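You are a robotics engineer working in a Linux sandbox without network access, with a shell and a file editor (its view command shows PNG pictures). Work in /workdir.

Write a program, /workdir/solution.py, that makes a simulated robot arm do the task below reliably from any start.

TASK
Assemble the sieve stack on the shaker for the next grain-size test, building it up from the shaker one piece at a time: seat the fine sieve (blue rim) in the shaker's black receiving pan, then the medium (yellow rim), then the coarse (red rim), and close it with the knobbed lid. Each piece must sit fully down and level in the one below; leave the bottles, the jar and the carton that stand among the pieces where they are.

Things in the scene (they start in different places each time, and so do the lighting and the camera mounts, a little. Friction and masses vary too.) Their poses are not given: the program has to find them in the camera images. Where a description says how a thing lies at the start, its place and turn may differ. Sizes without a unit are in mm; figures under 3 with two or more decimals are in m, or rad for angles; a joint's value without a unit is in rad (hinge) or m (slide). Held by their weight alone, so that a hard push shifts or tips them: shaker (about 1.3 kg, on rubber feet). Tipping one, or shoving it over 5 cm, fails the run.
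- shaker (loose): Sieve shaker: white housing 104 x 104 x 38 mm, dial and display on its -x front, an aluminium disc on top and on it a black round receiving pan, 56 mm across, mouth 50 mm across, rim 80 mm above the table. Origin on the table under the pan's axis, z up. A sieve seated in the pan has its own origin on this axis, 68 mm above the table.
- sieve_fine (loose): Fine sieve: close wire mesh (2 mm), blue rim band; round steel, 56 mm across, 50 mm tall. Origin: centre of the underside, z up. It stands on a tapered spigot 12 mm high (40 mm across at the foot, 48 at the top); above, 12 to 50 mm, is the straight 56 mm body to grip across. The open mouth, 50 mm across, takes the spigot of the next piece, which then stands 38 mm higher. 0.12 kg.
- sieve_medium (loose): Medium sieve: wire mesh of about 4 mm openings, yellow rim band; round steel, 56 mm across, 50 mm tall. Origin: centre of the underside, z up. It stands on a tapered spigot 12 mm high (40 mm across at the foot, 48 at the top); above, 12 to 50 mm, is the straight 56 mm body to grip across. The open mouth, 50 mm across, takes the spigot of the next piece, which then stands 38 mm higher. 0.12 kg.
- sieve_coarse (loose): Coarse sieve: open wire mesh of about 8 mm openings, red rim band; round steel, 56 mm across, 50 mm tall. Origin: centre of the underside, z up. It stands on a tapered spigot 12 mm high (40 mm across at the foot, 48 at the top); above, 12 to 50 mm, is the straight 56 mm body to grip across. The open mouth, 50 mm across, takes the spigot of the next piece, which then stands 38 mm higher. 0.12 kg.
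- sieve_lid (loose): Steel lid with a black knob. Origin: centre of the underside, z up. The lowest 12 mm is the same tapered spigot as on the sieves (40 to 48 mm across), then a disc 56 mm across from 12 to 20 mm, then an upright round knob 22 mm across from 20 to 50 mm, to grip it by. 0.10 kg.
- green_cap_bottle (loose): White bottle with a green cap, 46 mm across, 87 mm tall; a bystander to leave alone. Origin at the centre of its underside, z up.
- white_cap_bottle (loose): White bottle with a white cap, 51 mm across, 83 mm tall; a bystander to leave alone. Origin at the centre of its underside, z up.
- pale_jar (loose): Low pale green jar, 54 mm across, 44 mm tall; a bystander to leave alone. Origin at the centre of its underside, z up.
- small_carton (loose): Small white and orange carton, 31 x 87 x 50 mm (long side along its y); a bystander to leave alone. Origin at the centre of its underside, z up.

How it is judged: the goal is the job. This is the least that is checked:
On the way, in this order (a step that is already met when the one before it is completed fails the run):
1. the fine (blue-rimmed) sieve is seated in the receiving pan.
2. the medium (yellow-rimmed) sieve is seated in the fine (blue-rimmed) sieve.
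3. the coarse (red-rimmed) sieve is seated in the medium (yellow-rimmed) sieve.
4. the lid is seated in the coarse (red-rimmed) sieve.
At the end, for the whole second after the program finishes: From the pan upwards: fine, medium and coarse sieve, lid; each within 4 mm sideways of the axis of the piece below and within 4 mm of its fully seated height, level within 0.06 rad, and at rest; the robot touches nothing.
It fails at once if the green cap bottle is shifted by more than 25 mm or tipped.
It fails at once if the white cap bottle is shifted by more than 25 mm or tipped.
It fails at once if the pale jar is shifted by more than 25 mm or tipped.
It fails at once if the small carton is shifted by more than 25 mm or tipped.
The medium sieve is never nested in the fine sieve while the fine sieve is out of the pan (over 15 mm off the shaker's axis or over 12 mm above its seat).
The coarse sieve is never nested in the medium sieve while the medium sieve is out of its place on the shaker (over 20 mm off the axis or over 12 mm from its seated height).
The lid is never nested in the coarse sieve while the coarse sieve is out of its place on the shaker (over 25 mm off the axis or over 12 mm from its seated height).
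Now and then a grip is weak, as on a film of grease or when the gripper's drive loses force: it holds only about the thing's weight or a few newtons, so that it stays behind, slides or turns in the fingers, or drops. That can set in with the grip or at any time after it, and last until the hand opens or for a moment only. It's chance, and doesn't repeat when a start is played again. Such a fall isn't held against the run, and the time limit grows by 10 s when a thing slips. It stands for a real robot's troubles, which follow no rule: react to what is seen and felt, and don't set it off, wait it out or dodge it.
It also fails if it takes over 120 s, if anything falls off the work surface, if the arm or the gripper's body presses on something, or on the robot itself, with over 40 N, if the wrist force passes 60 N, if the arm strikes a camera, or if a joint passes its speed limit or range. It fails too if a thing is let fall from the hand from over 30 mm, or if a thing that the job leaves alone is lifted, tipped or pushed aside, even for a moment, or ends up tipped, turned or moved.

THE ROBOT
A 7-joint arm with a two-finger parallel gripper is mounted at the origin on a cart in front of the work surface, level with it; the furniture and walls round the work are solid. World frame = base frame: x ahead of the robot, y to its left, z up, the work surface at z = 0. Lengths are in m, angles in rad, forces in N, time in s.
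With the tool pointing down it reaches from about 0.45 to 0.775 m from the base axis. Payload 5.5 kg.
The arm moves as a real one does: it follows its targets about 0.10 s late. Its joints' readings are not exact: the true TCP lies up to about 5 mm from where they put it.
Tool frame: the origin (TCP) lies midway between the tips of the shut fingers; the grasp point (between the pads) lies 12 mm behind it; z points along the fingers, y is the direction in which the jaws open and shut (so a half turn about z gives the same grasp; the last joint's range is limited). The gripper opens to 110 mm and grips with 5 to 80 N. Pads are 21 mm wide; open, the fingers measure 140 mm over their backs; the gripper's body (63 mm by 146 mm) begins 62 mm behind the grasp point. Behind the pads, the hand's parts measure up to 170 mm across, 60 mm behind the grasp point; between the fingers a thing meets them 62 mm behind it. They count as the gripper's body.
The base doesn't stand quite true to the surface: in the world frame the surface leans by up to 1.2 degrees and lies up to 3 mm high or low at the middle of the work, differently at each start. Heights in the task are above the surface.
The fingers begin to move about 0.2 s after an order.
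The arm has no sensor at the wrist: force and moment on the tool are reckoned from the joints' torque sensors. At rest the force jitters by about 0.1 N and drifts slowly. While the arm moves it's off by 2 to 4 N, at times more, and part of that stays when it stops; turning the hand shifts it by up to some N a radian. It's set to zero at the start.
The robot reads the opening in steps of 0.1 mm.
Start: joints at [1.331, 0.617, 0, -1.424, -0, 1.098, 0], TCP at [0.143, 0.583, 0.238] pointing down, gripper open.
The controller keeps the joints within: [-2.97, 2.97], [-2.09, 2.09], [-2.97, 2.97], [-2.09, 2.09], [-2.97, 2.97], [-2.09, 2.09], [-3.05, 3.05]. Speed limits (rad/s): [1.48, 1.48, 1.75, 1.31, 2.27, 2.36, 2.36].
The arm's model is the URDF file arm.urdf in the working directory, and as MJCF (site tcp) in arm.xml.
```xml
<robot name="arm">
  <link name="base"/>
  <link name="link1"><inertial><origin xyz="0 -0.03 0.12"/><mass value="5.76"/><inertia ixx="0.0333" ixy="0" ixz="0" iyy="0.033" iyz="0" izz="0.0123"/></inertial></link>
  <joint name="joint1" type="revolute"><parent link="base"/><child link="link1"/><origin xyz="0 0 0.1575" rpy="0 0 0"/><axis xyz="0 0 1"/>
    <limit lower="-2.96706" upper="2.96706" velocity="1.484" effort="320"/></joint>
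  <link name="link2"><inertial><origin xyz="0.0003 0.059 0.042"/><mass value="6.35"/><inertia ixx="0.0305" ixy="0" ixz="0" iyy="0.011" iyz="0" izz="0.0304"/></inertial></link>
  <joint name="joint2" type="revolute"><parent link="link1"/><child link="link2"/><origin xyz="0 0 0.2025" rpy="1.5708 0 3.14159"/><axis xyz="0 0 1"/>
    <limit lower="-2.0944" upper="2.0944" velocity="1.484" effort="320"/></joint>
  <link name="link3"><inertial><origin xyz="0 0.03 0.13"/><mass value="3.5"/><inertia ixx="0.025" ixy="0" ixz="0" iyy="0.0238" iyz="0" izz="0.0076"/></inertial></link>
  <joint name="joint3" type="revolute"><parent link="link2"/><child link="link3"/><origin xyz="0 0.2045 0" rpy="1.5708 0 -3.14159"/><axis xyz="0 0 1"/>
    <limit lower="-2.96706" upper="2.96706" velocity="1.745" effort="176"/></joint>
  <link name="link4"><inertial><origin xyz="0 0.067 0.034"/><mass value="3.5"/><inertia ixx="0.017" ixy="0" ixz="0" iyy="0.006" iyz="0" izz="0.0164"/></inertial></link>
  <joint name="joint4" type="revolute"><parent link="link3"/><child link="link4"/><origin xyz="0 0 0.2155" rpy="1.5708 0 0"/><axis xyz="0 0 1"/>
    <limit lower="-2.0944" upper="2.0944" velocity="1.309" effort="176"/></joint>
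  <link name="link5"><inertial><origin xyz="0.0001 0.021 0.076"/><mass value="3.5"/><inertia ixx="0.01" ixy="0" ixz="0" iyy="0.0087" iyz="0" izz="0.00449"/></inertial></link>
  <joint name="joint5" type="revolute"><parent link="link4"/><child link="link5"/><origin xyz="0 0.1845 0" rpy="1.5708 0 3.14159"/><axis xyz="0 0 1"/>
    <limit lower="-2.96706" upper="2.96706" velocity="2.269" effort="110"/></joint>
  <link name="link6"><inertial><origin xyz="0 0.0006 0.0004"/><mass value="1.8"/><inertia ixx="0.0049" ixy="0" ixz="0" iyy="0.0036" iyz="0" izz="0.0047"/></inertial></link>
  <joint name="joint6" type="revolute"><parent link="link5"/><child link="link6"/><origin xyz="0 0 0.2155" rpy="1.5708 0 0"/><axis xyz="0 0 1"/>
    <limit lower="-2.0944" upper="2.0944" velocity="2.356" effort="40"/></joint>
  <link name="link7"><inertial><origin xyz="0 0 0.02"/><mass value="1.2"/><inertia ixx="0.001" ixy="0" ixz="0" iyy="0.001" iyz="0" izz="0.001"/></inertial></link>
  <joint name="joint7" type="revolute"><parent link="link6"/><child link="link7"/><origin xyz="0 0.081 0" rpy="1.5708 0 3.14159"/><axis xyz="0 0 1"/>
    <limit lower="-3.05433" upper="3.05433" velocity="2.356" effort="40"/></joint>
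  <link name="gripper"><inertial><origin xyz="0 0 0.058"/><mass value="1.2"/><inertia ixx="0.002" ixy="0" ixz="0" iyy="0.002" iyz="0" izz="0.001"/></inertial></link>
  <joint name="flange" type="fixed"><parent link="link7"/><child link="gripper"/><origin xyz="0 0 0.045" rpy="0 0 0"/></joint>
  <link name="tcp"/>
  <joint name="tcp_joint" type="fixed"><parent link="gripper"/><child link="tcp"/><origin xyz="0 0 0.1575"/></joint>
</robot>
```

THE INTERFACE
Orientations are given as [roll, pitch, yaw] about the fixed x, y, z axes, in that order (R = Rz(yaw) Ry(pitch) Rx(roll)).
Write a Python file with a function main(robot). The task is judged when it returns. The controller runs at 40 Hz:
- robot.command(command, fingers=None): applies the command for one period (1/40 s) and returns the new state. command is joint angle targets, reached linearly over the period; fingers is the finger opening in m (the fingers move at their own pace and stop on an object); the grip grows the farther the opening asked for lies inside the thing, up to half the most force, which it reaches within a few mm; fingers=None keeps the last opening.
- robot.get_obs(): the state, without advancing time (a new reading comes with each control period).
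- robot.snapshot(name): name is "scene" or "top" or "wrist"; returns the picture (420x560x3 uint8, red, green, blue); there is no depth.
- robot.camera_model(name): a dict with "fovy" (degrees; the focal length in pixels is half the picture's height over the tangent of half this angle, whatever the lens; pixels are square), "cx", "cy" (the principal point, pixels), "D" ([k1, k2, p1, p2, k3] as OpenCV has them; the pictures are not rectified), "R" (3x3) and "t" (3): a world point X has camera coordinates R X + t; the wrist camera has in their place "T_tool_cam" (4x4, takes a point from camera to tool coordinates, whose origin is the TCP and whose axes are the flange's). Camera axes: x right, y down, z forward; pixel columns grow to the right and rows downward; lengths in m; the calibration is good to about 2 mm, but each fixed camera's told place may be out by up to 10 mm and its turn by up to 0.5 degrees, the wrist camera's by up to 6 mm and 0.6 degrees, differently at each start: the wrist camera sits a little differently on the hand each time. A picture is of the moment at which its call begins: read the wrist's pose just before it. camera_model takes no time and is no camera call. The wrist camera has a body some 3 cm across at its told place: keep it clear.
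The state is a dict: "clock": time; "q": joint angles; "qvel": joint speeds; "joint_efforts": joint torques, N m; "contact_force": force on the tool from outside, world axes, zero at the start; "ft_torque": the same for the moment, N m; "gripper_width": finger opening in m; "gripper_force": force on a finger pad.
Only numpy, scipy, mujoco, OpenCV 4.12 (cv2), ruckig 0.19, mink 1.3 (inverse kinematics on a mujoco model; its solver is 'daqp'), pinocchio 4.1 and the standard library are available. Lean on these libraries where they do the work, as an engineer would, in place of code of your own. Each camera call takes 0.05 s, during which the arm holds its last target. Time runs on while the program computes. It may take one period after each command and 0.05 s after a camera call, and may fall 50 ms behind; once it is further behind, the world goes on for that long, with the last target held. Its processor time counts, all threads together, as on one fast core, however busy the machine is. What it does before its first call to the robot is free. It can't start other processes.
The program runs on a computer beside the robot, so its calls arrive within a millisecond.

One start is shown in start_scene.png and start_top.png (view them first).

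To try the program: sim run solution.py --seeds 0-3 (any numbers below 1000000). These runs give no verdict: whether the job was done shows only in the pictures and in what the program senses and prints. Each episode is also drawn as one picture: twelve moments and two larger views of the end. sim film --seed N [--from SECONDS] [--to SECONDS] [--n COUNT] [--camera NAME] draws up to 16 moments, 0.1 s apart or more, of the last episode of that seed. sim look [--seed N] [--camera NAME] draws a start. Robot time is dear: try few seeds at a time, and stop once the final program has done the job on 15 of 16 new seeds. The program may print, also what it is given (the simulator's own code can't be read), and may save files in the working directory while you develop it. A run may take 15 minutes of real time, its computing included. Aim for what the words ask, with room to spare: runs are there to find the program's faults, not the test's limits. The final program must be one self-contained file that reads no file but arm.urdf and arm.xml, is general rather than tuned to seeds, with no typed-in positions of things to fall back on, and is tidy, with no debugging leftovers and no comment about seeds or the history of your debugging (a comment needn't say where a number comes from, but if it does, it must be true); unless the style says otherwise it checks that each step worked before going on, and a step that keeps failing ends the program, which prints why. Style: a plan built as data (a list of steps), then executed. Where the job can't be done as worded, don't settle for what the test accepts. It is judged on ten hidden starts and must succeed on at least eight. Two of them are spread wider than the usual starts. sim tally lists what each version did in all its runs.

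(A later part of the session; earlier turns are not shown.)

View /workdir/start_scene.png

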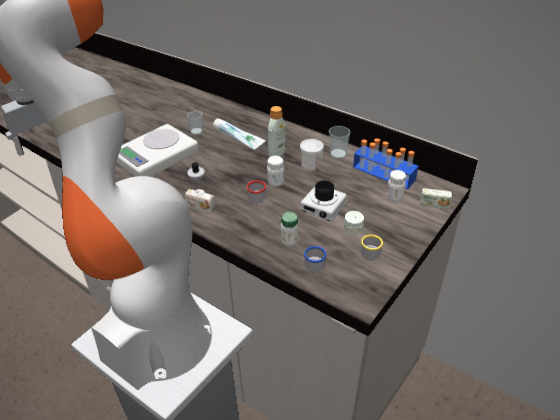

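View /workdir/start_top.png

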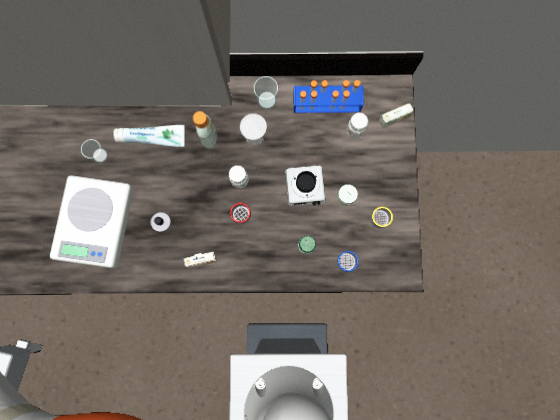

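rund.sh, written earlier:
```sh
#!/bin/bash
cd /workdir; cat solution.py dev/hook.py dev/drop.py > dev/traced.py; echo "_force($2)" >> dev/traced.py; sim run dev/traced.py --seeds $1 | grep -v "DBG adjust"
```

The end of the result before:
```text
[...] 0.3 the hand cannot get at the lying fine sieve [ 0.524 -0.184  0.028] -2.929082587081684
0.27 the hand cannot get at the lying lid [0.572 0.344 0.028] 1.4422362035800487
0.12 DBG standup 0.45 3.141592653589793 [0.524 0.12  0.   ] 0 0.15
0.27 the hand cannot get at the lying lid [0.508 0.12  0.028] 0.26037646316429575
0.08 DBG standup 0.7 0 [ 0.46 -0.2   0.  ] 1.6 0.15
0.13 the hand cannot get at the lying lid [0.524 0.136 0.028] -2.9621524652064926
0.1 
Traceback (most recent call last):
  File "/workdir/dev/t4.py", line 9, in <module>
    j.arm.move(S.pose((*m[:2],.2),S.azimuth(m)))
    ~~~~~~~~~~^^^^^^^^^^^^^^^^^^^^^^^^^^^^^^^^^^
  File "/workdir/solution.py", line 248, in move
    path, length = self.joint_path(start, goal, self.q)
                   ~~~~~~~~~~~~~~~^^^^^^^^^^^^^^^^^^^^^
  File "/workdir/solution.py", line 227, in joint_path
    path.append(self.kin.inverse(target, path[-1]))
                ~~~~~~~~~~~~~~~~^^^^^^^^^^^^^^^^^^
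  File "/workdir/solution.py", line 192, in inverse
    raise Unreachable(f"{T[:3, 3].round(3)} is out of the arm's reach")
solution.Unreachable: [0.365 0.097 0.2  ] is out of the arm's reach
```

```bash
cd /workdir; python3 - <<'E'
from dev.ed import *
rep('''def hand_frame(p):''','''def between(start, goal, share):
    """A point on the line between two poses, bent outward where it would pass too near the base."""
    point = start + share * (goal - start)
    start_reach, goal_reach, reach = (np.linalg.norm(p[..., :2], axis=-1, keepdims=True)
                                      for p in (start, goal, point))
    least = np.minimum(np.minimum(start_reach, goal_reach), REACH[0])
    point[..., :2] *= np.maximum(least / reach, 1)
    return point


def hand_frame(p):''')
rep("hand_frame(start + share * (goal - start))","hand_frame(between(start, goal, share))")
rep("path(share), start + share * (goal - start)","path(share), between(start, goal, share)")
rep("self.value_at(floor, start[..., None, :2] * (1 - shares) + end[..., None, :2] * shares)","self.value_at(floor, between(start[..., None, :2], end[..., None, :2], shares))")
rep("values along straight lines;","values along the hand's path;")
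rep("if obstacles.clear([release, *np.linspace(start, end, 8)], points):","if obstacles.clear([release, *between(start, end, np.linspace(0, 1, 8)[:, None])], points):")
rep("REACH = (0.42, 0.75)","REACH = (0.425, 0.75)")
save()
E
cd dev; cat > t5.py <<'E'
from rp import *
import time,collections
r=load(46003);F=Fake(r);j=S.Assembler(F,kin);j.survey();j.calibrate();del j.place[S.FINE]
C=collections.Counter()
cl=S.Obstacles.clear;cf=S.Arm.can_follow
def a(s,p,x): v=cl(s,p,x);C['clear',len(p),v]+=1;return v
def b(s,p): v=cf(s,p);C['follow',len(p),v]+=1;return v
S.Obstacles.clear=a;S.Arm.can_follow=b
rng=np.random.default_rng(0);ok=0
for n in range(30):
    sp=j.free_spots(S.FINE,np.zeros(2));m=sp[rng.integers(len(sp))]+.028*S.UP;h=rng.uniform(-3.14,3.14);t=time.time()
    j.arm.move(S.pose((*m[:2],.2),S.azimuth(m)));C.clear()
    try: j.plan_stand_up((S.FINE,S.LID)[n%2],m,h);ok+=1
    except S.GiveUp as e: print(e,m,round(h,2),dict(C),round(time.time()-t,2))
print(ok)
E
python3 t5.py
```

```text
DBG adjust [0.6, 2.3, 2.6, -0.6, 4.1, -3.3, 3.9, -8.9, -7.8, -0.0, -0.2, -0.4, 1.6, -1.2, -1.6, -0.8] 9.5 [3, 3, 3, 3, 3]
DBG adjust [0.3, 2.8, 3.5, 2.0, 4.5, -1.1, 2.5, -9.2, -7.7, -0.0, 0.2, -2.1, 1.3, -3.2, -3.5, -0.4] 12.7 [7, 3, 3, 3, 3]
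DBG standup 0.45 3.141592653589793 [0.476 0.344 0.   ] 0.8 0.15
the hand cannot get at the lying lid [0.54  0.264 0.028] -2.88 {('clear', 1, False): 4, ('clear', 1, True): 4, ('follow', 3, False): 2, ('follow', 3, True): 2, ('clear', 9, False): 560} 0.12
the hand cannot get at the lying fine sieve [ 0.444 -0.232  0.028] 1.97 {('clear', 1, False): 4, ('clear', 1, True): 4, ('follow', 3, False): 2, ('follow', 3, True): 2, ('clear', 9, False): 448, ('clear', 9, True): 13, ('follow', 8, False): 13} 0.36
the hand cannot get at the lying lid [0.444 0.136 0.028] 2.59 {('clear', 1, False): 4, ('clear', 1, True): 4, ('follow', 3, False): 2, ('follow', 3, True): 2, ('clear', 9, False): 560} 0.13
DBG standup 0.45 0 [0.54  0.072 0.   ] -2.4 0.15
the hand cannot get at the lying lid [0.524 0.28  0.028] 0.27 {('clear', 1, True): 6, ('follow', 3, True): 6, ('clear', 9, False): 1470, ('clear', 9, True): 34, ('follow', 8, False): 34, ('clear', 1, False): 2} 1.0
DBG standup 0.2 0 [0.476 0.344 0.   ] -2.4 0.15
the hand cannot get at the lying lid [0.62  0.312 0.028] -3.12 {('clear', 1, True): 8, ('follow', 3, False): 4, ('follow', 3, True): 4, ('clear', 9, False): 1117, ('clear', 9, True): 3, ('follow', 8, False): 3} 0.31
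the hand cannot get at the lying fine sieve [ 0.524 -0.184  0.028] -2.93 {('clear', 1, True): 8, ('follow', 3, False): 6, ('follow', 3, True): 2, ('clear', 9, False): 470, ('clear', 9, True): 6, ('follow', 8, False): 6} 0.26
the hand cannot get at the lying lid [0.572 0.344 0.028] 1.44 {('clear', 1, False): 6, ('clear', 1, True): 2, ('follow', 3, True): 2, ('clear', 9, False): 560} 0.12
DBG standup 0.45 3.141592653589793 [0.524 0.12  0.   ] 0 0.15
the hand cannot get at the lying lid [0.508 0.12  0.028] 0.26 {('clear', 1, False): 5, ('clear', 1, True): 3, ('follow', 3, False): 2, ('follow', 3, True): 1, ('clear', 9, False): 280} 0.08
DBG standup 0.7 0 [ 0.46 -0.2   0.  ] 1.6 0.15
the hand cannot get at the lying lid [0.524 0.136 0.028] -2.96 {('clear', 1, True): 6, ('follow', 3, False): 5, ('clear', 1, False): 2, ('follow', 3, True): 1, ('clear', 9, False): 280} 0.1
Traceback (most recent call last):
  File "/workdir/dev/t5.py", line 12, in <module>
    j.arm.move(S.pose((*m[:2],.2),S.azimuth(m)));C.clear()
    ~~~~~~~~~~^^^^^^^^^^^^^^^^^^^^^^^^^^^^^^^^^^
  File "/workdir/solution.py", line 258, in move
    path, length = self.joint_path(start, goal, self.q)
                   ~~~~~~~~~~~~~~~^^^^^^^^^^^^^^^^^^^^^
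  File "/workdir/solution.py", line 237, in joint_path
    path.append(self.kin.inverse(target, path[-1]))
                ~~~~~~~~~~~~~~~~^^^^^^^^^^^^^^^^^^
  File "/workdir/solution.py", line 202, in inverse
    raise Unreachable(f"{T[:3, 3].round(3)} is out of the arm's reach")
solution.Unreachable: [0.365 0.097 0.2  ] is out of the arm's reach
```

```bash
cd /workdir; python3 - <<'E'
from dev.ed import *
rep("wrist = [((-0.05, -0.05, -0.22), (0.05, 0.05, -0.16)), ((-0.08, -0.08, -0.36), (0.08, 0.08, -0.22))]","wrist = [((-0.05, -0.05, -0.23), (0.05, 0.05, -0.16)),\n             ((-0.07, -0.07, -0.34), (0.07, 0.07, -0.23))]")
between('''        grip, swing, left =''','''        raise GiveUp(f"the hand cannot get at the lying''','''        grip, swing, left = (0.016, 1.49, 0.6) if part is LID else (0.027, 1.25, 0.32)
        release_height = grip * np.cos(left) + 0.02 * np.sin(left) - 0.001
        obstacles, points = self.obstacles(part), hand_points(2 * RADIUS + 0.026)
        spots = self.free_spots(part, middle)[::5]

        def holding_at(point, heading, tilt):
            return pose(point - 0.007 * tilted_up(tilt), heading, tilt)

        def releases(grasp, lean):
            for spot, turn in product(spots, sorted(np.arange(-4.5, 4.6, 0.5), key=abs)):
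                heading, tilt = grasp[3] + turn, leaning(top_heading + turn, lean - swing)
                wrist = spot + 0.28 * tilted_up(tilt)
                if 0.42 < np.hypot(*wrist[:2]) < 0.76 and abs(heading - azimuth(spot)) < 2.4:
                    release = holding_at(spot + release_height * UP, heading, tilt)
                    if obstacles.clear([release], points):
                        yield release, spot - grip * np.sin(left) * direction(top_heading + turn)

        for lean, side in product((0.7, 0.9, 0.55, 0.4, 0.25, 0.1), (0, np.pi)):
            heading = azimuth(middle) + wrap(top_heading + side - azimuth(middle))
            grasp = holding_at(middle, heading, leaning(top_heading, lean))
            approach = [pose((*grasp[:2], 0.2), heading), at_height(grasp, 0.2), grasp]
            if not (obstacles.clear([grasp], points) and self.arm.can_follow(approach)):
                continue
            for (release, spot), height in product(islice(releases(grasp, lean), 8), (0.12, 0.2)):
                start, end = at_height(grasp, height), at_height(release, height)
                if (obstacles.clear(between(start, end, np.linspace(0, 1, 12)[:, None]), points)
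                        and self.arm.can_follow([*approach, start, end, release, end,
                                                 pose(end[:3], end[3])])):
                    print("DBG standup", lean, side, spot, height)
                    return approach, [start, end, release], spot
''')
rep("import product","import islice, product")
between('''        poses, spot = self.plan_stand_up''','''        arm.move(at_height(grasp, grasp[2] + 0.05))''','''        approach, swing, spot = self.plan_stand_up(part, middle, heading)
        (level, tilted, grasp), (over_grasp, over_release, release) = approach, swing
        self.say(f"standing the {part.name} up")
        self.travel(level)
        arm.opening = 2 * RADIUS + 0.026
        arm.move(tilted)
''')
save()
E
cd dev; sed -i 's/np.zeros(2));m=/np.array([.55,0]));m=/' t5.py; sed -i 's/ok+=1/ok+=1;print("   t",round(time.time()-t,2))/' t5.py; python3 t5.py | paste -s | sed 's/DBG/\n/g; s/the hand/\nFAIL/g'
```

```text

 adjust [0.6, 2.3, 2.6, -0.6, 4.1, -3.3, 3.9, -8.9, -7.8, -0.0, -0.2, -0.4, 1.6, -1.2, -1.6, -0.8] 9.5 [3, 3, 3, 3, 3]	
 adjust [0.3, 2.8, 3.5, 2.0, 4.5, -1.1, 2.5, -9.2, -7.7, -0.0, 0.2, -2.1, 1.3, -3.2, -3.5, -0.4] 12.7 [7, 3, 3, 3, 3]	
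 standup 0.55 0 [0.5163 0.3317 0.    ] 0.12	   t 0.08	
 standup 0.4 0 [0.4845 0.3331 0.    ] 0.12	   t 0.08	
 standup 0.7 0 [0.5593 0.0322 0.    ] 0.12	   t 0.07	
FAIL cannot get at the lying lid [0.556 0.008 0.028] 2.59 {('clear', 1, True): 14, ('follow', 3, False): 4, ('clear', 1, False): 812, ('follow', 3, True): 6, ('clear', 12, False): 4, ('clear', 12, True): 4, ('follow', 8, False): 4} 0.3	
 standup 0.55 0 [ 0.4909 -0.2404  0.    ] 0.12	   t 0.06	
 standup 0.55 0 [0.5952 0.298  0.    ] 0.2	   t 0.2	
 standup 0.25 0 [ 0.4525 -0.2519  0.    ] 0.12	   t 0.11	
 standup 0.4 0 [0.6115 0.299  0.    ] 0.12	   t 0.18	
 standup 0.4 0 [ 0.527 -0.192  0.   ] 0.2	   t 0.14	
 standup 0.55 3.141592653589793 [0.5273 0.1276 0.    ] 0.12	   t 0.08	
 standup 0.25 0 [0.5856 0.3359 0.    ] 0.2	   t 0.1	
 standup 0.4 0 [0.5852 0.3514 0.    ] 0.2	   t 0.09	
 standup 0.7 0 [0.5393 0.0485 0.    ] 0.12	   t 0.09	
FAIL cannot get at the lying lid [0.508 0.136 0.028] -2.96 {('clear', 1, True): 10, ('follow', 3, False): 8, ('clear', 1, False): 255, ('follow', 3, True): 2} 0.12	
 standup 0.7 0 [ 0.5459 -0.0075  0.    ] 0.12	   t 0.06	
 standup 0.55 3.141592653589793 [0.5541 0.0488 0.    ] 0.12	   t 0.08	
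 standup 0.7 0 [0.5017 0.1257 0.    ] 0.12	   t 0.05	
 standup 0.4 0 [0.5956 0.2993 0.    ] 0.12	   t 0.1	
 standup 0.4 0 [0.612  0.3148 0.    ] 0.12	   t 0.13	
FAIL cannot get at the lying lid [0.604 0.36  0.028] 0.94 {('clear', 1, False): 541, ('clear', 1, True): 8, ('follow', 3, False): 2, ('follow', 3, True): 4, ('clear', 12, True): 3, ('follow', 8, False): 3, ('clear', 12, False): 1} 0.21	
 standup 0.4 0 [0.5637 0.3297 0.    ] 0.2	   t 0.08	
 standup 0.4 0 [0.6008 0.3516 0.    ] 0.2	   t 0.14	
 standup 0.4 0 [0.548  0.3148 0.    ] 0.12	   t 0.16	
 standup 0.25 0 [ 0.4698 -0.2065  0.    ] 0.12	   t 0.11	
 standup 0.25 0 [ 0.4749 -0.2084  0.    ] 0.12	   t 0.09	
FAIL cannot get at the lying lid [ 0.46  -0.216  0.028] 2.73 {('clear', 1, True): 12, ('follow', 3, False): 10, ('follow', 3, True): 2, ('clear', 1, False): 243} 0.12	
 standup 0.7 0 [0.5323 0.2443 0.    ] 0.12	   t 0.06	
 standup 0.7 0 [ 0.5343 -0.175   0.    ] 0.12	   t 0.13	
 standup 0.25 3.141592653589793 [0.5006 0.3322 0.    ] 0.12	   t 0.46	
 standup 0.7 0 [ 0.4492 -0.2406  0.    ] 0.12	   t 0.06	26
```

```bash
cd /workdir; dev/rund.sh 12 '[(0,"low",1.2),(1,"low",1.0),(3,"low",0.9)]';  dev/rund.sh 10 '[(0,"last",0.10,0.2),(2,"low",1.0),(3,"last",0.06)]'
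```

```text
seed 12: ran (32.84 s, 0.57 s of it while the program computed)
  peaks (forces smoothed over 0.04 s; joint_speed as a share of its limit): {'wrist_N': 3.75, 'joint_speed': 0.8}
  printed:
    
    FORCED (0, 'low', 1.2) 28.32 [ 0.503  0.39   0.192 -1.789  0.     0.   ]
      28.9 s  could not carry the fine sieve over the stack: the grip gave way
    DBG lying [0.425 0.406 0.028] [-0.018  0.012  0.012] 3810 406
    DBG lying [0.426 0.405 0.028] [-0.017  0.012  0.012] 4967 623
      31.5 s  giving up: the hand cannot get at the lying fine sieve
    rec 46003
seed 12 drawn, picture: /workdir/pics/film_27_12.png
1 run
seed 10: ran (33.87 s, 0.77 s of it while the program computed)
  peaks (forces smoothed over 0.04 s; joint_speed as a share of its limit): {'wrist_N': 3.58, 'joint_speed': 0.8}
  printed:
    
    FORCED (0, 'last', 0.1, 0.2) 26.94 [ 0.642 -0.135  0.134  1.483  0.     0.   ]
      27.5 s  could not lower the fine sieve into its seat: the fine sieve has dropped
    DBG leaning [ 0.695 -0.12   0.078] [-0.25  0.66] 0.99
      32.4 s  giving up: the hand cannot get at the leaning fine sieve
    rec 2904
seed 10 drawn, picture: /workdir/pics/film_28_10.png
1 run
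```

```bash
cd /workdir/dev; cat > t6.py <<'E'
from rp import *
r=load(2904);F=Fake(r);j=S.Assembler(F,kin);j.survey();j.calibrate()
print(j.place[S.PAN]);tilt=np.array([-.25,.66]);pos=np.array([.695,-.12,.078])+.026*S.tilted_up(tilt)
j.arm.move(S.pose((*pos[:2],.2),1.5));ob=j.obstacles(S.FINE,.09);pts=S.hand_points(.08)
for h in S.azimuth(pos)+np.arange(-2.4,2.5,.4):
    g=S.pose(pos,h,tilt);print(round(h,1),ob.clear([g],pts),j.arm.can_follow([g]))
snaps(r,22,n=4)
kin.offset=np.zeros(7)
r=load(46003);F=Fake(r);j=S.Assembler(F,kin);j.survey();j.calibrate();del j.place[S.FINE]
m=np.array([.426,.405,.028]);th=np.arctan2(12,-17);ob=j.obstacles();j.arm.move(S.pose((*m[:2],.2),0))
for lean in (.9,.7,.4,.25,.1):
  for side in (0,np.pi):
    h=S.azimuth(m)+S.wrap(th+side-S.azimuth(m));t=S.leaning(th,lean);g=S.pose(m-.007*S.tilted_up(t),h,t);print(lean,side,ob.clear([g],pts),j.arm.can_follow([g]))
E
python3 t6.py
```

View /workdir/dev/m.png

```text
DBG adjust [3.7, -1.3, -1.1, 1.7, 3.9, 1.1, -1.1, 7.6, 12.5, -0.0, -1.3, -0.6, 2.3, -1.2, -2.3, 0.1] 8.8 [2, 4, 4, 3, 3]
DBG adjust [4.1, -0.5, -4.1, 2.0, 2.8, 3.0, 1.5, 7.6, 13.2, 0.0, -0.8, -2.3, 1.3, -2.6, -3.2, 0.6] 11.4 [6, 4, 4, 3, 3]
[ 0.7085 -0.1146 -0.0001]
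-2.6 True False
-2.2 True False
-1.8 False False
-1.4 False False
-1.0 False False
-0.6 True False
-0.2 True False
0.2 True False
0.6 True False
1.0 True False
1.4 False False
1.8 False False
2.2 False False
DBG adjust [0.6, 2.3, 2.6, -0.6, 4.1, -3.3, 3.9, -8.9, -7.8, -0.0, -0.2, -0.4, 1.6, -1.2, -1.6, -0.8] 9.5 [3, 3, 3, 3, 3]
DBG adjust [0.3, 2.8, 3.5, 2.0, 4.5, -1.1, 2.5, -9.2, -7.7, -0.0, 0.2, -2.1, 1.3, -3.2, -3.5, -0.4] 12.7 [7, 3, 3, 3, 3]
0.9 0 False True
0.9 3.141592653589793 False True
0.7 0 False True
0.7 3.141592653589793 False True
0.4 0 False True
0.4 3.141592653589793 False True
0.25 0 False True
0.25 3.141592653589793 False True
0.1 0 False True
0.1 3.141592653589793 False True
```

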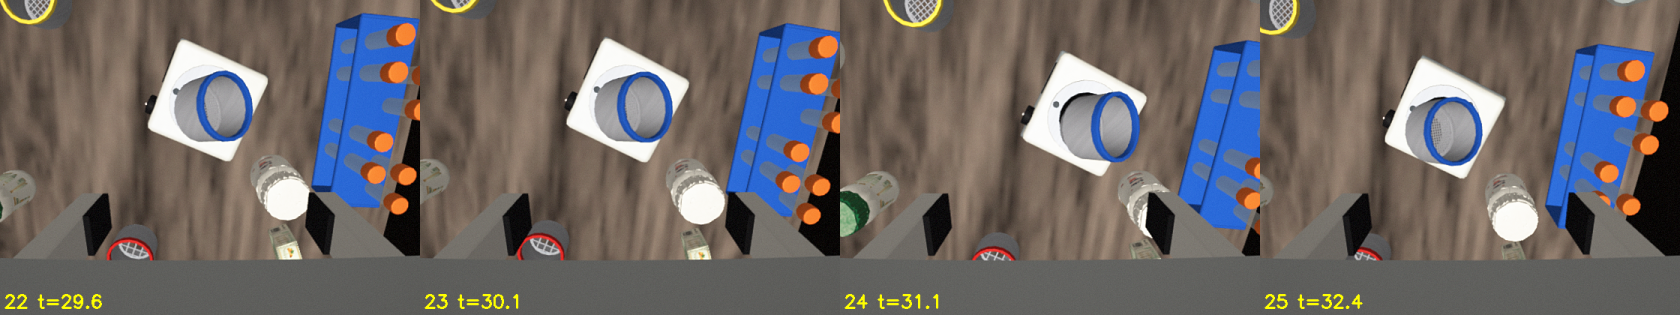

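```bash
cd /workdir; python3 - <<'E'
from dev.ed import *
rep('''        self.lean = {}        # tilt of a piece that fell and stands askew
''','')
between("    def aim_upright(self","    def carry(self",'''    def pick(self, part):
        arm = self.arm
        if part not in self.place:
            self.search(part)
        opening = part.grip_width + JAW_ROOM
        grasp = self.place[part] + part.grip_height * UP
        heading = self.best_heading(grasp, opening, part)
        height = self.obstacles().passing_height(grasp, grasp, FULL_OPEN)
        self.travel(pose((*grasp[:2], max(height, grasp[2] + 0.08)), heading))
        sighting = self.sight_near(self.look(), part, self.place[part], 0.02)
        if not sighting:
            raise StepFailed(f"the {part.name} is not where it was")
        self.place[part] = sighting.position
        self.close_on(pose(sighting.position + part.grip_height * UP, heading), part.grip_width, 0.06)
        self.grip_width, self.as_gripped = arm.state["gripper_width"], np.zeros(3)
        if abs(self.grip_width - part.grip_width) > 0.003:
            raise StepFailed(f"the fingers closed to {self.grip_width * 1000:.0f} mm")
        self.as_gripped = self.slip_in_hand(part)

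''')
rep('''    def let_go(self, part):
        self.arm.set_fingers(part.grip_width + 0.016)''','''    def close_on(self, grasp, width, speed):
        """Come straight down round something of that width and grip it."""
        arm = self.arm
        arm.opening = width + JAW_ROOM
        arm.move(at_height(grasp, arm.pose[2]))
        arm.move(at_height(grasp, grasp[2] + 0.036))
        if arm.feel_down(grasp, speed, 7.0):
            raise StepFailed("the hand touched something on its way down")
        arm.set_fingers(width - 0.01)

    def let_go(self, part):
        self.arm.set_fingers(part.grip_width + JAW_ROOM)''')
rep("part.grip_width + 0.016, self.stack[-1])","part.grip_width + JAW_ROOM, self.stack[-1])")
rep("SEATED_WITHIN = 0.0025","JAW_ROOM = 0.016      # how much wider than a piece the fingers open\nSEATED_WITHIN = 0.0025")
rep("not self.sight_leaning(part, self.seat_position() + 0.055 * UP):","not self.rescue_leaning(part, self.seat_position() + 0.055 * UP):")
rep('''                self.stand_up(part, middle, heading)
                return True
        return self.sight_leaning(part, position)''','''                grip, tilt = (0.016, LID_LYING) if part is LID else (0.027, np.pi / 2)
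                self.stand_up(part, Fallen(middle, grip, 2 * RADIUS, heading, tilt))
                return True
        return self.rescue_leaning(part, position)''')
rep('''    def sight_leaning(self, part, position):
        """Fit the pose of a piece that stands askew with its top near the position."""''','''    def rescue_leaning(self, part, position):
        """Stand up a piece that leans with its top near the position; False if there is none."""''')
between('''        if fit:
            self.place[part], self.lean''','''        raise GiveUp(f"the hand cannot get at the lying''','''        if fit:
            origin, tilt = fit
            grip, axis = part.grip_height + 0.009, tilted_up(tilt)
            self.stand_up(part, Fallen(origin + grip * axis, grip, part.grip_width, azimuth(axis),
                                       np.linalg.norm(tilt)))
        return fit is not None

    def stand_up(self, part, fallen):
        """Grip a fallen piece, swing it nearly upright and let it rock onto its foot on the bench."""
        arm = self.arm
        (level, tilted, grasp), (lifted, swung, release), spot = self.plan_stand_up(part, fallen)
        self.say(f"standing the {part.name} up")
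        self.travel(level)
        arm.move(tilted)
        self.close_on(grasp, fallen.width, 0.03)
        for waypoint in (lifted, swung, at_height(release, release[2] + 0.012)):
            arm.move(waypoint, 0.3, 1.0)
        arm.feel_down(release, 0.012, 3.0)
        arm.set_fingers(fallen.width + JAW_ROOM)
        arm.move(swung)
        arm.move(pose(swung[:3], swung[3]))
        self.place[part] = spot

    def plan_stand_up(self, part, fallen):
        """Poses for stand_up: the swing is shared between the grip's tilt and the release's."""
        left = 0.0 if fallen.tilt < 1 else 0.6 if part is LID else 0.32      # to be rocked out
        swing = fallen.tilt - left
        release_height = fallen.grip * np.cos(left) + 0.02 * np.sin(left) - 0.002
        obstacles, points = self.obstacles(part), hand_points(fallen.width + JAW_ROOM)
        spots = self.free_spots(part, fallen.middle)[::5]
        hover = np.clip(fallen.middle[2] + 0.05, 0.2, CEILING)
        heights = sorted({hover, np.clip(fallen.middle[2] + 0.05, 0.12, CEILING)})

        def holding_at(point, heading, tilt):
            return pose(point - 0.007 * tilted_up(tilt), heading, tilt)

        def releases(grasp, lean):
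            for spot, turn in product(spots, sorted(np.arange(-4.5, 4.6, 0.5), key=abs)):
                heading, tilt = grasp[3] + turn, leaning(fallen.heading + turn, lean - swing)
                wrist = spot + 0.28 * tilted_up(tilt)
                if 0.42 < np.hypot(*wrist[:2]) < 0.76 and abs(heading - azimuth(spot)) < 2.4:
                    release = holding_at(spot + release_height * UP, heading, tilt)
                    if obstacles.clear([release], points):
                        yield release, spot - fallen.grip * np.sin(left) * direction(fallen.heading + turn)

        bearing = azimuth(fallen.middle)
        options = [(share * swing, bearing + wrap(fallen.heading + side - bearing))
                   for share in (0.55, 0.7, 0.42, 0.3, 0.15, 0.0) for side in (0, np.pi)]
        for lean, heading in options:
            grasp = holding_at(fallen.middle, heading, leaning(fallen.heading, lean))
            approach = [pose((*grasp[:2], hover), heading), at_height(grasp, hover), grasp]
            if not (obstacles.clear([grasp], points) and self.arm.can_follow(approach)):
                continue
            for (release, spot), height in product(islice(releases(grasp, lean), 8), heights):
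                start, end = at_height(grasp, height), at_height(release, height)
                way = between(start, end, np.linspace(0, 1, 12)[:, None])
                if (obstacles.clear(way - pose(0.03 * UP, 0), points)       # with the piece hanging below
                        and self.arm.can_follow([*approach, start, end, release, end,
                                                 pose(end[:3], end[3])])):
                    print("DBG standup", lean, heading, spot, height)
                    return approach, (start, end, release), spot
''')
rep("cannot get at the lying","cannot get at the fallen")
rep('''class StepFailed(''','''@dataclass
class Fallen:
    """How a piece lies or leans, and where to grip it."""
    middle: np.ndarray    # the point on its axis to grip at
    grip: float           # that point's distance from the piece's origin
    width: float          # the piece's width there
    heading: float        # of its top end
    tilt: float           # of its axis from the vertical


class StepFailed(''')
rep("SPIGOT = 0.012\n","SPIGOT = 0.012\nLID_LYING = np.pi / 2 + np.arctan2(0.017, 0.030)    # its tilt when resting on disc and knob\n")
rep("np.clip(fallen.middle[2] + 0.05, 0.2, CEILING)","np.clip(fallen.middle[2] + 0.06, 0.2, CEILING)")
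rep("np.clip(fallen.middle[2] + 0.05, 0.12, CEILING)","np.clip(fallen.middle[2] + 0.06, 0.14, CEILING)")
save()
E
dev/rund.sh 10 '[(0,"last",0.10,0.2),(2,"low",1.0)]'; dev/rund.sh 7 '[(1,"last",0.125)]'; dev/rund.sh 3 '[(3,"last",0.11)]'
```

```text
seed 10: ran (98.87 s, 1.07 s of it while the program computed)
  peaks (forces smoothed over 0.04 s; joint_speed as a share of its limit): {'wrist_N': 11.93, 'joint_speed': 0.8}
  printed:
    
    FORCED (0, 'last', 0.1, 0.2) 26.98 [ 0.642 -0.135  0.134  1.483  0.     0.   ]
      27.5 s  could not lower the fine sieve into its seat: the fine sieve has dropped
    DBG leaning [ 0.695 -0.12   0.078] [-0.25  0.66] 0.99
    DBG standup 0.0 0.36504409320231446 [ 0.652 -0.216  0.   ] 0.1631488096614627
      32.4 s  standing the fine sieve up
    DBG touch 0.6; DBG seated [-0.3  0.3  0. ] 0.53
      55.6 s  could not carry the medium sieve over the stack: the grip gave way
    DBG touch 1.4; DBG seated [-0.1 -0.3  0. ] 1.83
    
    FORCED (2, 'low', 1.0) 71.86 [ 0.653 -0.241  0.042  1.79   0.     0.   ]
      72.1 s  could not carry the coarse sieve over the stack: the grip gave way
    DBG touch 0.4; DBG touch 0.6; DBG seated [-0.1 -0.4  0. ] 1.05
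    DBG slip [ 0.1 -3.5  0.3]
    DBG touch 0.5; DBG seated [-0.1 -0.2  0. ] -4.33
      97.5 s  the stack is complete
    rec 2904
    WEAK at 55.65 after 0.17 [22.5, 7.2, 6.1, 6.0, 6.0, 6.0, 6.0, 6.0, 0.0, 0.0, 0.0, 0.0] [54.5, 54.6, 54.6, 54.6, 63.1, 70.9]
seed 10 drawn, picture: /workdir/pics/film_29_10.png
1 run
seed 7: ran (62.38 s, 0.58 s of it while the program computed)
  peaks (forces smoothed over 0.04 s; joint_speed as a share of its limit): {'wrist_N': 9.49, 'joint_speed': 0.8}
  printed:
    DBG touch 0.9; DBG seated [-0.  -0.2  0. ] 1.26
    
    FORCED (1, 'last', 0.125) 44.43 [0.499 0.187 0.172 1.969 0.    0.   ]
      45.2 s  could not lower the medium sieve into its seat: the medium sieve is not to be seen in the fingers
      61.0 s  giving up: the medium sieve was dropped and is not to be found in a pose to grip it in
    rec 17245
seed 7 drawn, picture: /workdir/pics/film_30_7.png
1 run
seed 3: ran (71.13 s, 1.1 s of it while the program computed)
  peaks (forces smoothed over 0.04 s; joint_speed as a share of its limit): {'wrist_N': 7.55, 'joint_speed': 0.79}
  printed:
      24.9 s  could not carry the fine sieve over the stack: the grip gave way
    DBG touch 0.5; DBG seated [-0.2 -0.1  0. ] 0.26
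    DBG touch 1.4; DBG seated [-0.3 -0.4  0. ] 1.11
    DBG touch 1.0; DBG seated [-0.3 -0.4  0. ] 0.6
    DBG slip [ 0.1 -3.   0.4]
    
    FORCED (3, 'last', 0.11) 65.12 [0.58  0.036 0.25  1.285 0.    0.   ]
      65.7 s  could not lower the lid into its seat: the lid is not to be seen in the fingers
    DBG leaning [ 0.613 -0.024  0.186] [0.48 0.23] 0.58
      69.6 s  giving up: the stack is in disorder
    rec 67724
    WEAK at 24.95 after 0.18 [22.5, 6.1, 5.0, 4.8, 4.8, 4.8, 4.8, 4.8, 0.0, 0.0, 0.0, 0.0] [54.5, 54.6, 54.6, 54.6, 63.1, 71.0]
seed 3 drawn, picture: /workdir/pics/film_31_3.png
1 run
```

```bash
cd /workdir; python3 -c "
from dev.rp import *
r=load(17245);r2=load(67724);print(len(r['snap']));grip(r,44.3,45.6)
montage([s[2] for s in r['snap'][-11:-3]+r2['snap'][-4:]],4,.8)"
```

View /workdir/dev/m.png

View /workdir/pics/film_30_7.png

```text
37
44.658 [504. 215. 176.] [-2.4  0.9 -1.2] 57.0 3.6
44.683 [506. 222. 176.] [-2.   0.4 -0.8] 57.4 0.01
44.708 [508. 229. 176.] [-1.4  0.2 -1.1] 57.7 0.0
44.733 [509. 236. 176.] [-1.   1.1 -0.1] 57.8 0.0
44.758 [511. 243. 176.] [-0.5  1.2  0. ] 57.9 0.0
44.808 [514. 255. 177.] [-1.6  2.9 -0.3] 58.0 0.0
45.083 [522. 284. 177.] [-1.6  0.3 -0.5] 55.0 0.0
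45.108 [522. 284. 177.] [-1.7 -0.1 -0.4] 51.3 0.0
45.133 [522. 284. 177.] [-1.8 -0.2 -0.5] 49.1 0.0
45.158 [522. 284. 177.] [-1.9 -0.3 -0.6] 47.9 0.0
45.233 [522. 284. 177.] [-1.8 -0.4 -0.7] 46.3 0.0
45.258 [522. 284. 177.] [-1.8 -0.5 -0.7] 46.2 0.0
45.283 [522. 284. 177.] [-1.9 -0.5 -0.6] 46.1 0.0
45.308 [522. 284. 177.] [-1.9 -0.3 -0.6] 46.0 0.0
45.583 [522. 284. 177.] [-1.8 -0.4 -0.7] 49.0 0.0
```

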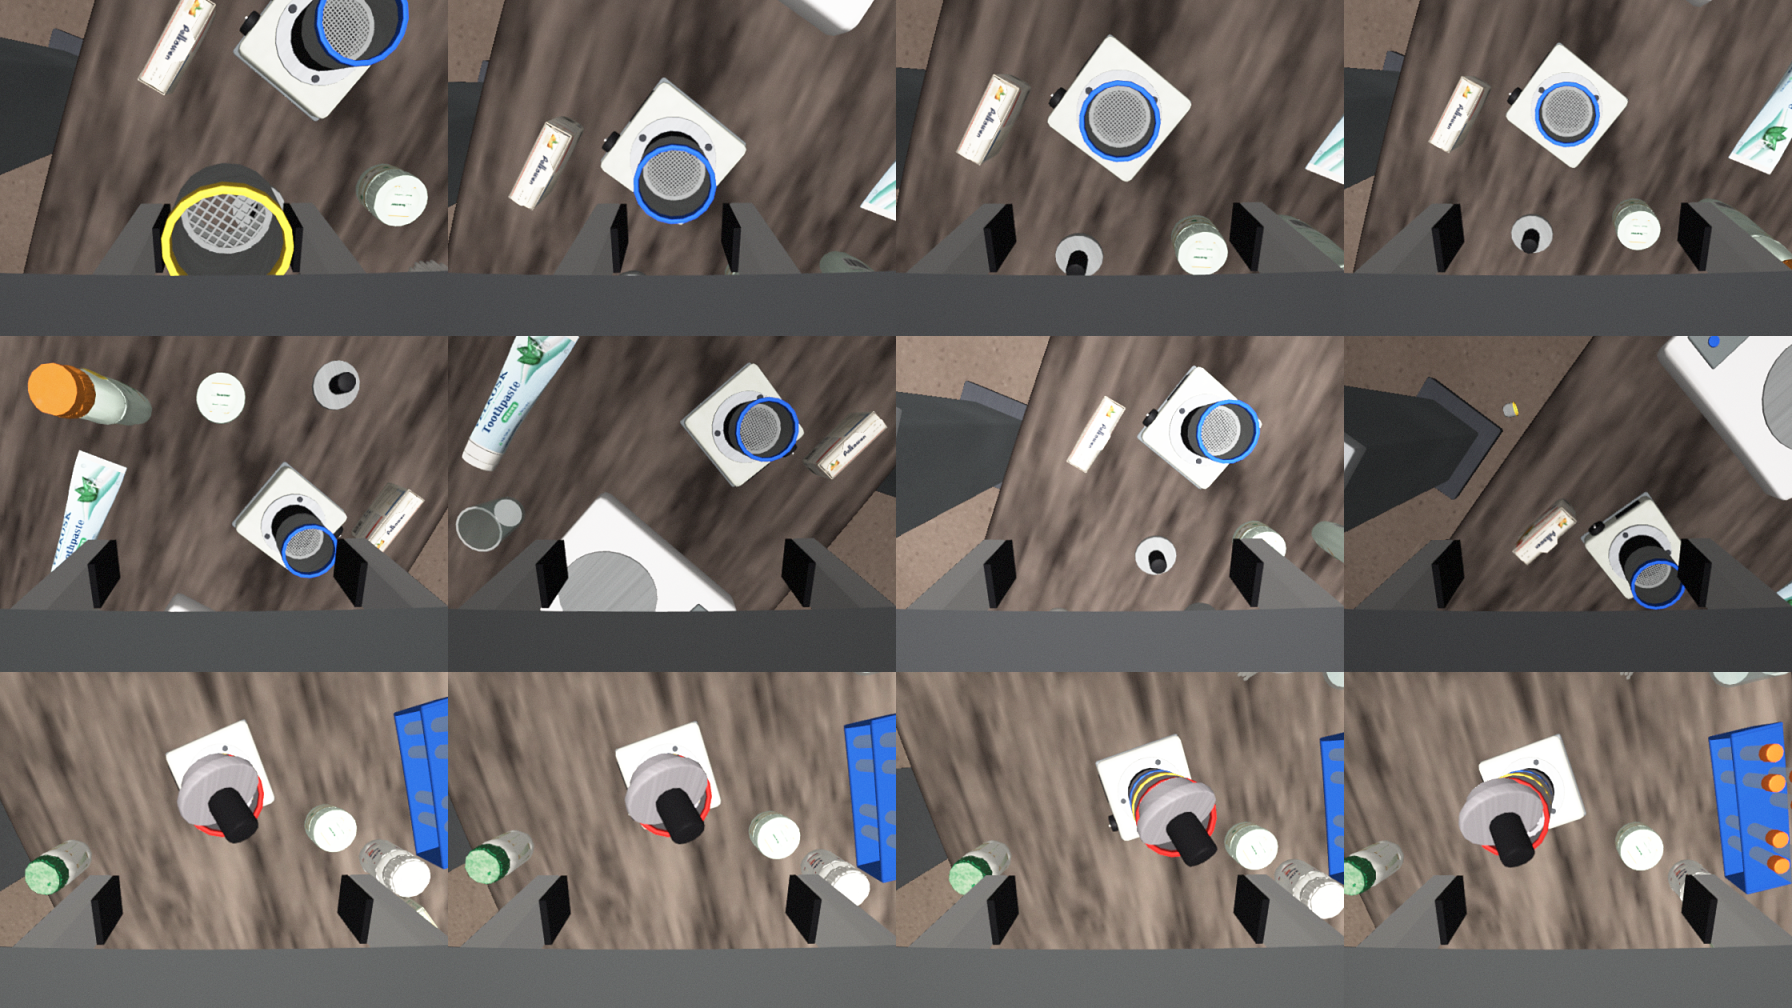

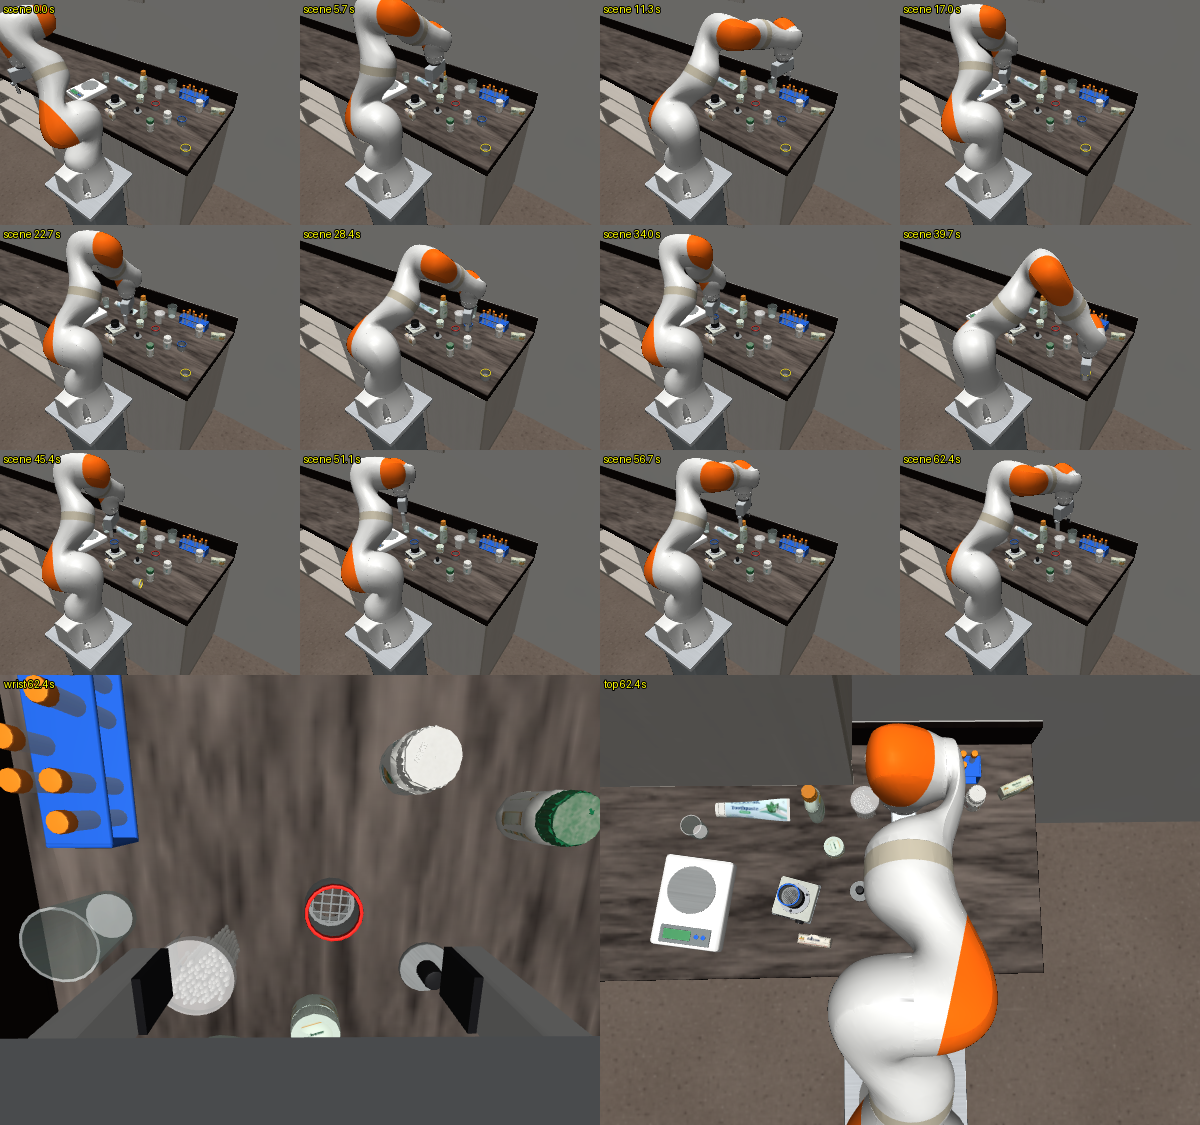

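```bash
cd /workdir; python3 - <<'E'
from dev.ed import *
rep("if kept.mean() > 0.6 and np.linalg","if kept.mean() > 0.45 and np.linalg")
save()
E
cat >> dev/drop.py <<'E'

def _tip(items):
    def tip(job, part):
        ang = dict((PIECES[i], a) for i, a in items)[part]; arm = job.arm
        job.pick(part)
        ob = job.obstacles(part); fl = ob.floor(0.14); sp = job.free_spots(part, np.array([.55, 0.]))
        arm.move(at_height(arm.pose, .2)); pts = hand_points(.08)
        for s in sp[ob.value_at(fl, sp[:, :2]) < .03][::3]:
            h = azimuth(s) + ang; p = pose(s + .05 * UP, h, leaning(h, -1.15 if part is LID else -0.95))
            if ob.clear([p], pts) and arm.can_follow([at_height(p, .2), p]): break
        arm.move(at_height(p, .2)); arm.move(p); arm.set_fingers(.09); arm.wait(.5); arm.move(at_height(p, .2)); arm.move(pose((*p[:2], .2), h))
        job.grip_width = None; job.recover(part); job.say("tipped")
        try: job.pick(part); job.say("picked again"); job.put_down(part)
        except (GiveUp, StepFailed) as e: job.say(f"FAILED {e}"); arm.move(at_height(arm.pose, .2))
    PLAN[2:] = [Step("tip", tip, PIECES[i]) for i, a in items]
E
cat > dev/runx.sh <<'E'
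#!/bin/bash
cd /workdir; cat solution.py dev/hook.py dev/drop.py > dev/traced.py; echo "$2" >> dev/traced.py; sim run dev/traced.py --seeds $1 | grep -v "DBG adjust"
E
chmod +x dev/runx.sh; dev/runx.sh 23 '_tip([(0,1.5),(3,-1.2),(1,0.5)])'; dev/rund.sh 3 '[(3,"last",0.11)]'
```

```text
seed 23: stopped at 120.01 s: out of time (120.01 s, 0.58 s of it while the program computed)
  peaks (forces smoothed over 0.04 s; joint_speed as a share of its limit): {'wrist_N': 15.35, 'joint_speed': 0.8}
  printed:
      31.2 s  tipped
    DBG lying [ 0.554 -0.006  0.028] [ 0.    -0.015  0.012] 4082 944
    DBG lying [ 0.554 -0.006  0.028] [ 0.    -0.015  0.012] 6045 1418
    DBG standup 0.6879379797371932 -1.5549407722125876 [0.55397501 0.00224367 0.        ] 0.14
      32.6 s  standing the fine sieve up
      46.8 s  picked again
    DBG slip [ 0.1 -3.9  0.4]
      58.0 s  tipped
    DBG slip [ 0.1 -3.9  0.4]
      61.6 s  picked again
      66.7 s  could not tip: [ 0.426 -0.123  0.205] is out of the arm's reach
    DBG touch 0.1;   81.8 s  tipped
    DBG lying [ 0.555 -0.013  0.028] [-0.001 -0.015  0.012] 4128 948
    DBG lying [ 0.555 -0.013  0.028] [-0.001 -0.015  0.012] 6077 1427
    DBG standup 0.6879379797371932 -1.65054292167695 [ 0.55576343 -0.00468389  0.        ] 0.14
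      83.2 s  standing the fine sieve up
      97.5 s  picked again
      99.5 s  could not tip: the lid is not where it was
     110.5 s  tipped
    DBG lying [ 0.549 -0.006  0.028] [-0.001 -0.015  0.012] 4105 944
    DBG lying [ 0.549 -0.006  0.028] [-0.001 -0.015  0.012] 6077 1412
    DBG standup 0.6879379797371932 -1.626614256134733 [0.54994073 0.00293013 0.        ] 0.14
     111.8 s  standing the fine sieve up
    rec 75685
seed 23 drawn, picture: /workdir/pics/film_32_23.png
1 run
seed 3: ran (86.72 s, 0.89 s of it while the program computed)
  peaks (forces smoothed over 0.04 s; joint_speed as a share of its limit): {'wrist_N': 13.36, 'joint_speed': 0.8}
  printed:
    DBG touch 0.4; DBG seated [-0.2 -0.1  0. ] 0.16
    DBG touch 1.4; DBG seated [-0.3 -0.5  0. ] 1.12
    DBG touch 1.0; DBG seated [-0.3 -0.4  0. ] 0.61
    DBG slip [ 0.1 -3.   0.5]
    
    FORCED (3, 'last', 0.11) 61.22 [0.58  0.036 0.25  1.285 0.    0.   ]
      61.8 s  could not lower the lid into its seat: the lid is not to be seen in the fingers
    DBG leaning [ 0.614 -0.024  0.187] [0.5  0.23] 0.56
    DBG standup 0.3012131745405915 -1.1332104322483492 [ 0.588 -0.152  0.   ] 0.26
      65.6 s  standing the lid up
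    DBG slip [ 0.  -3.4  0.3]
    DBG touch 0.5; DBG seated [-0.1 -0.   0. ] -4.73
      85.3 s  the stack is complete
    rec 67724
seed 3 drawn, picture: /workdir/pics/film_33_3.png
1 run
```

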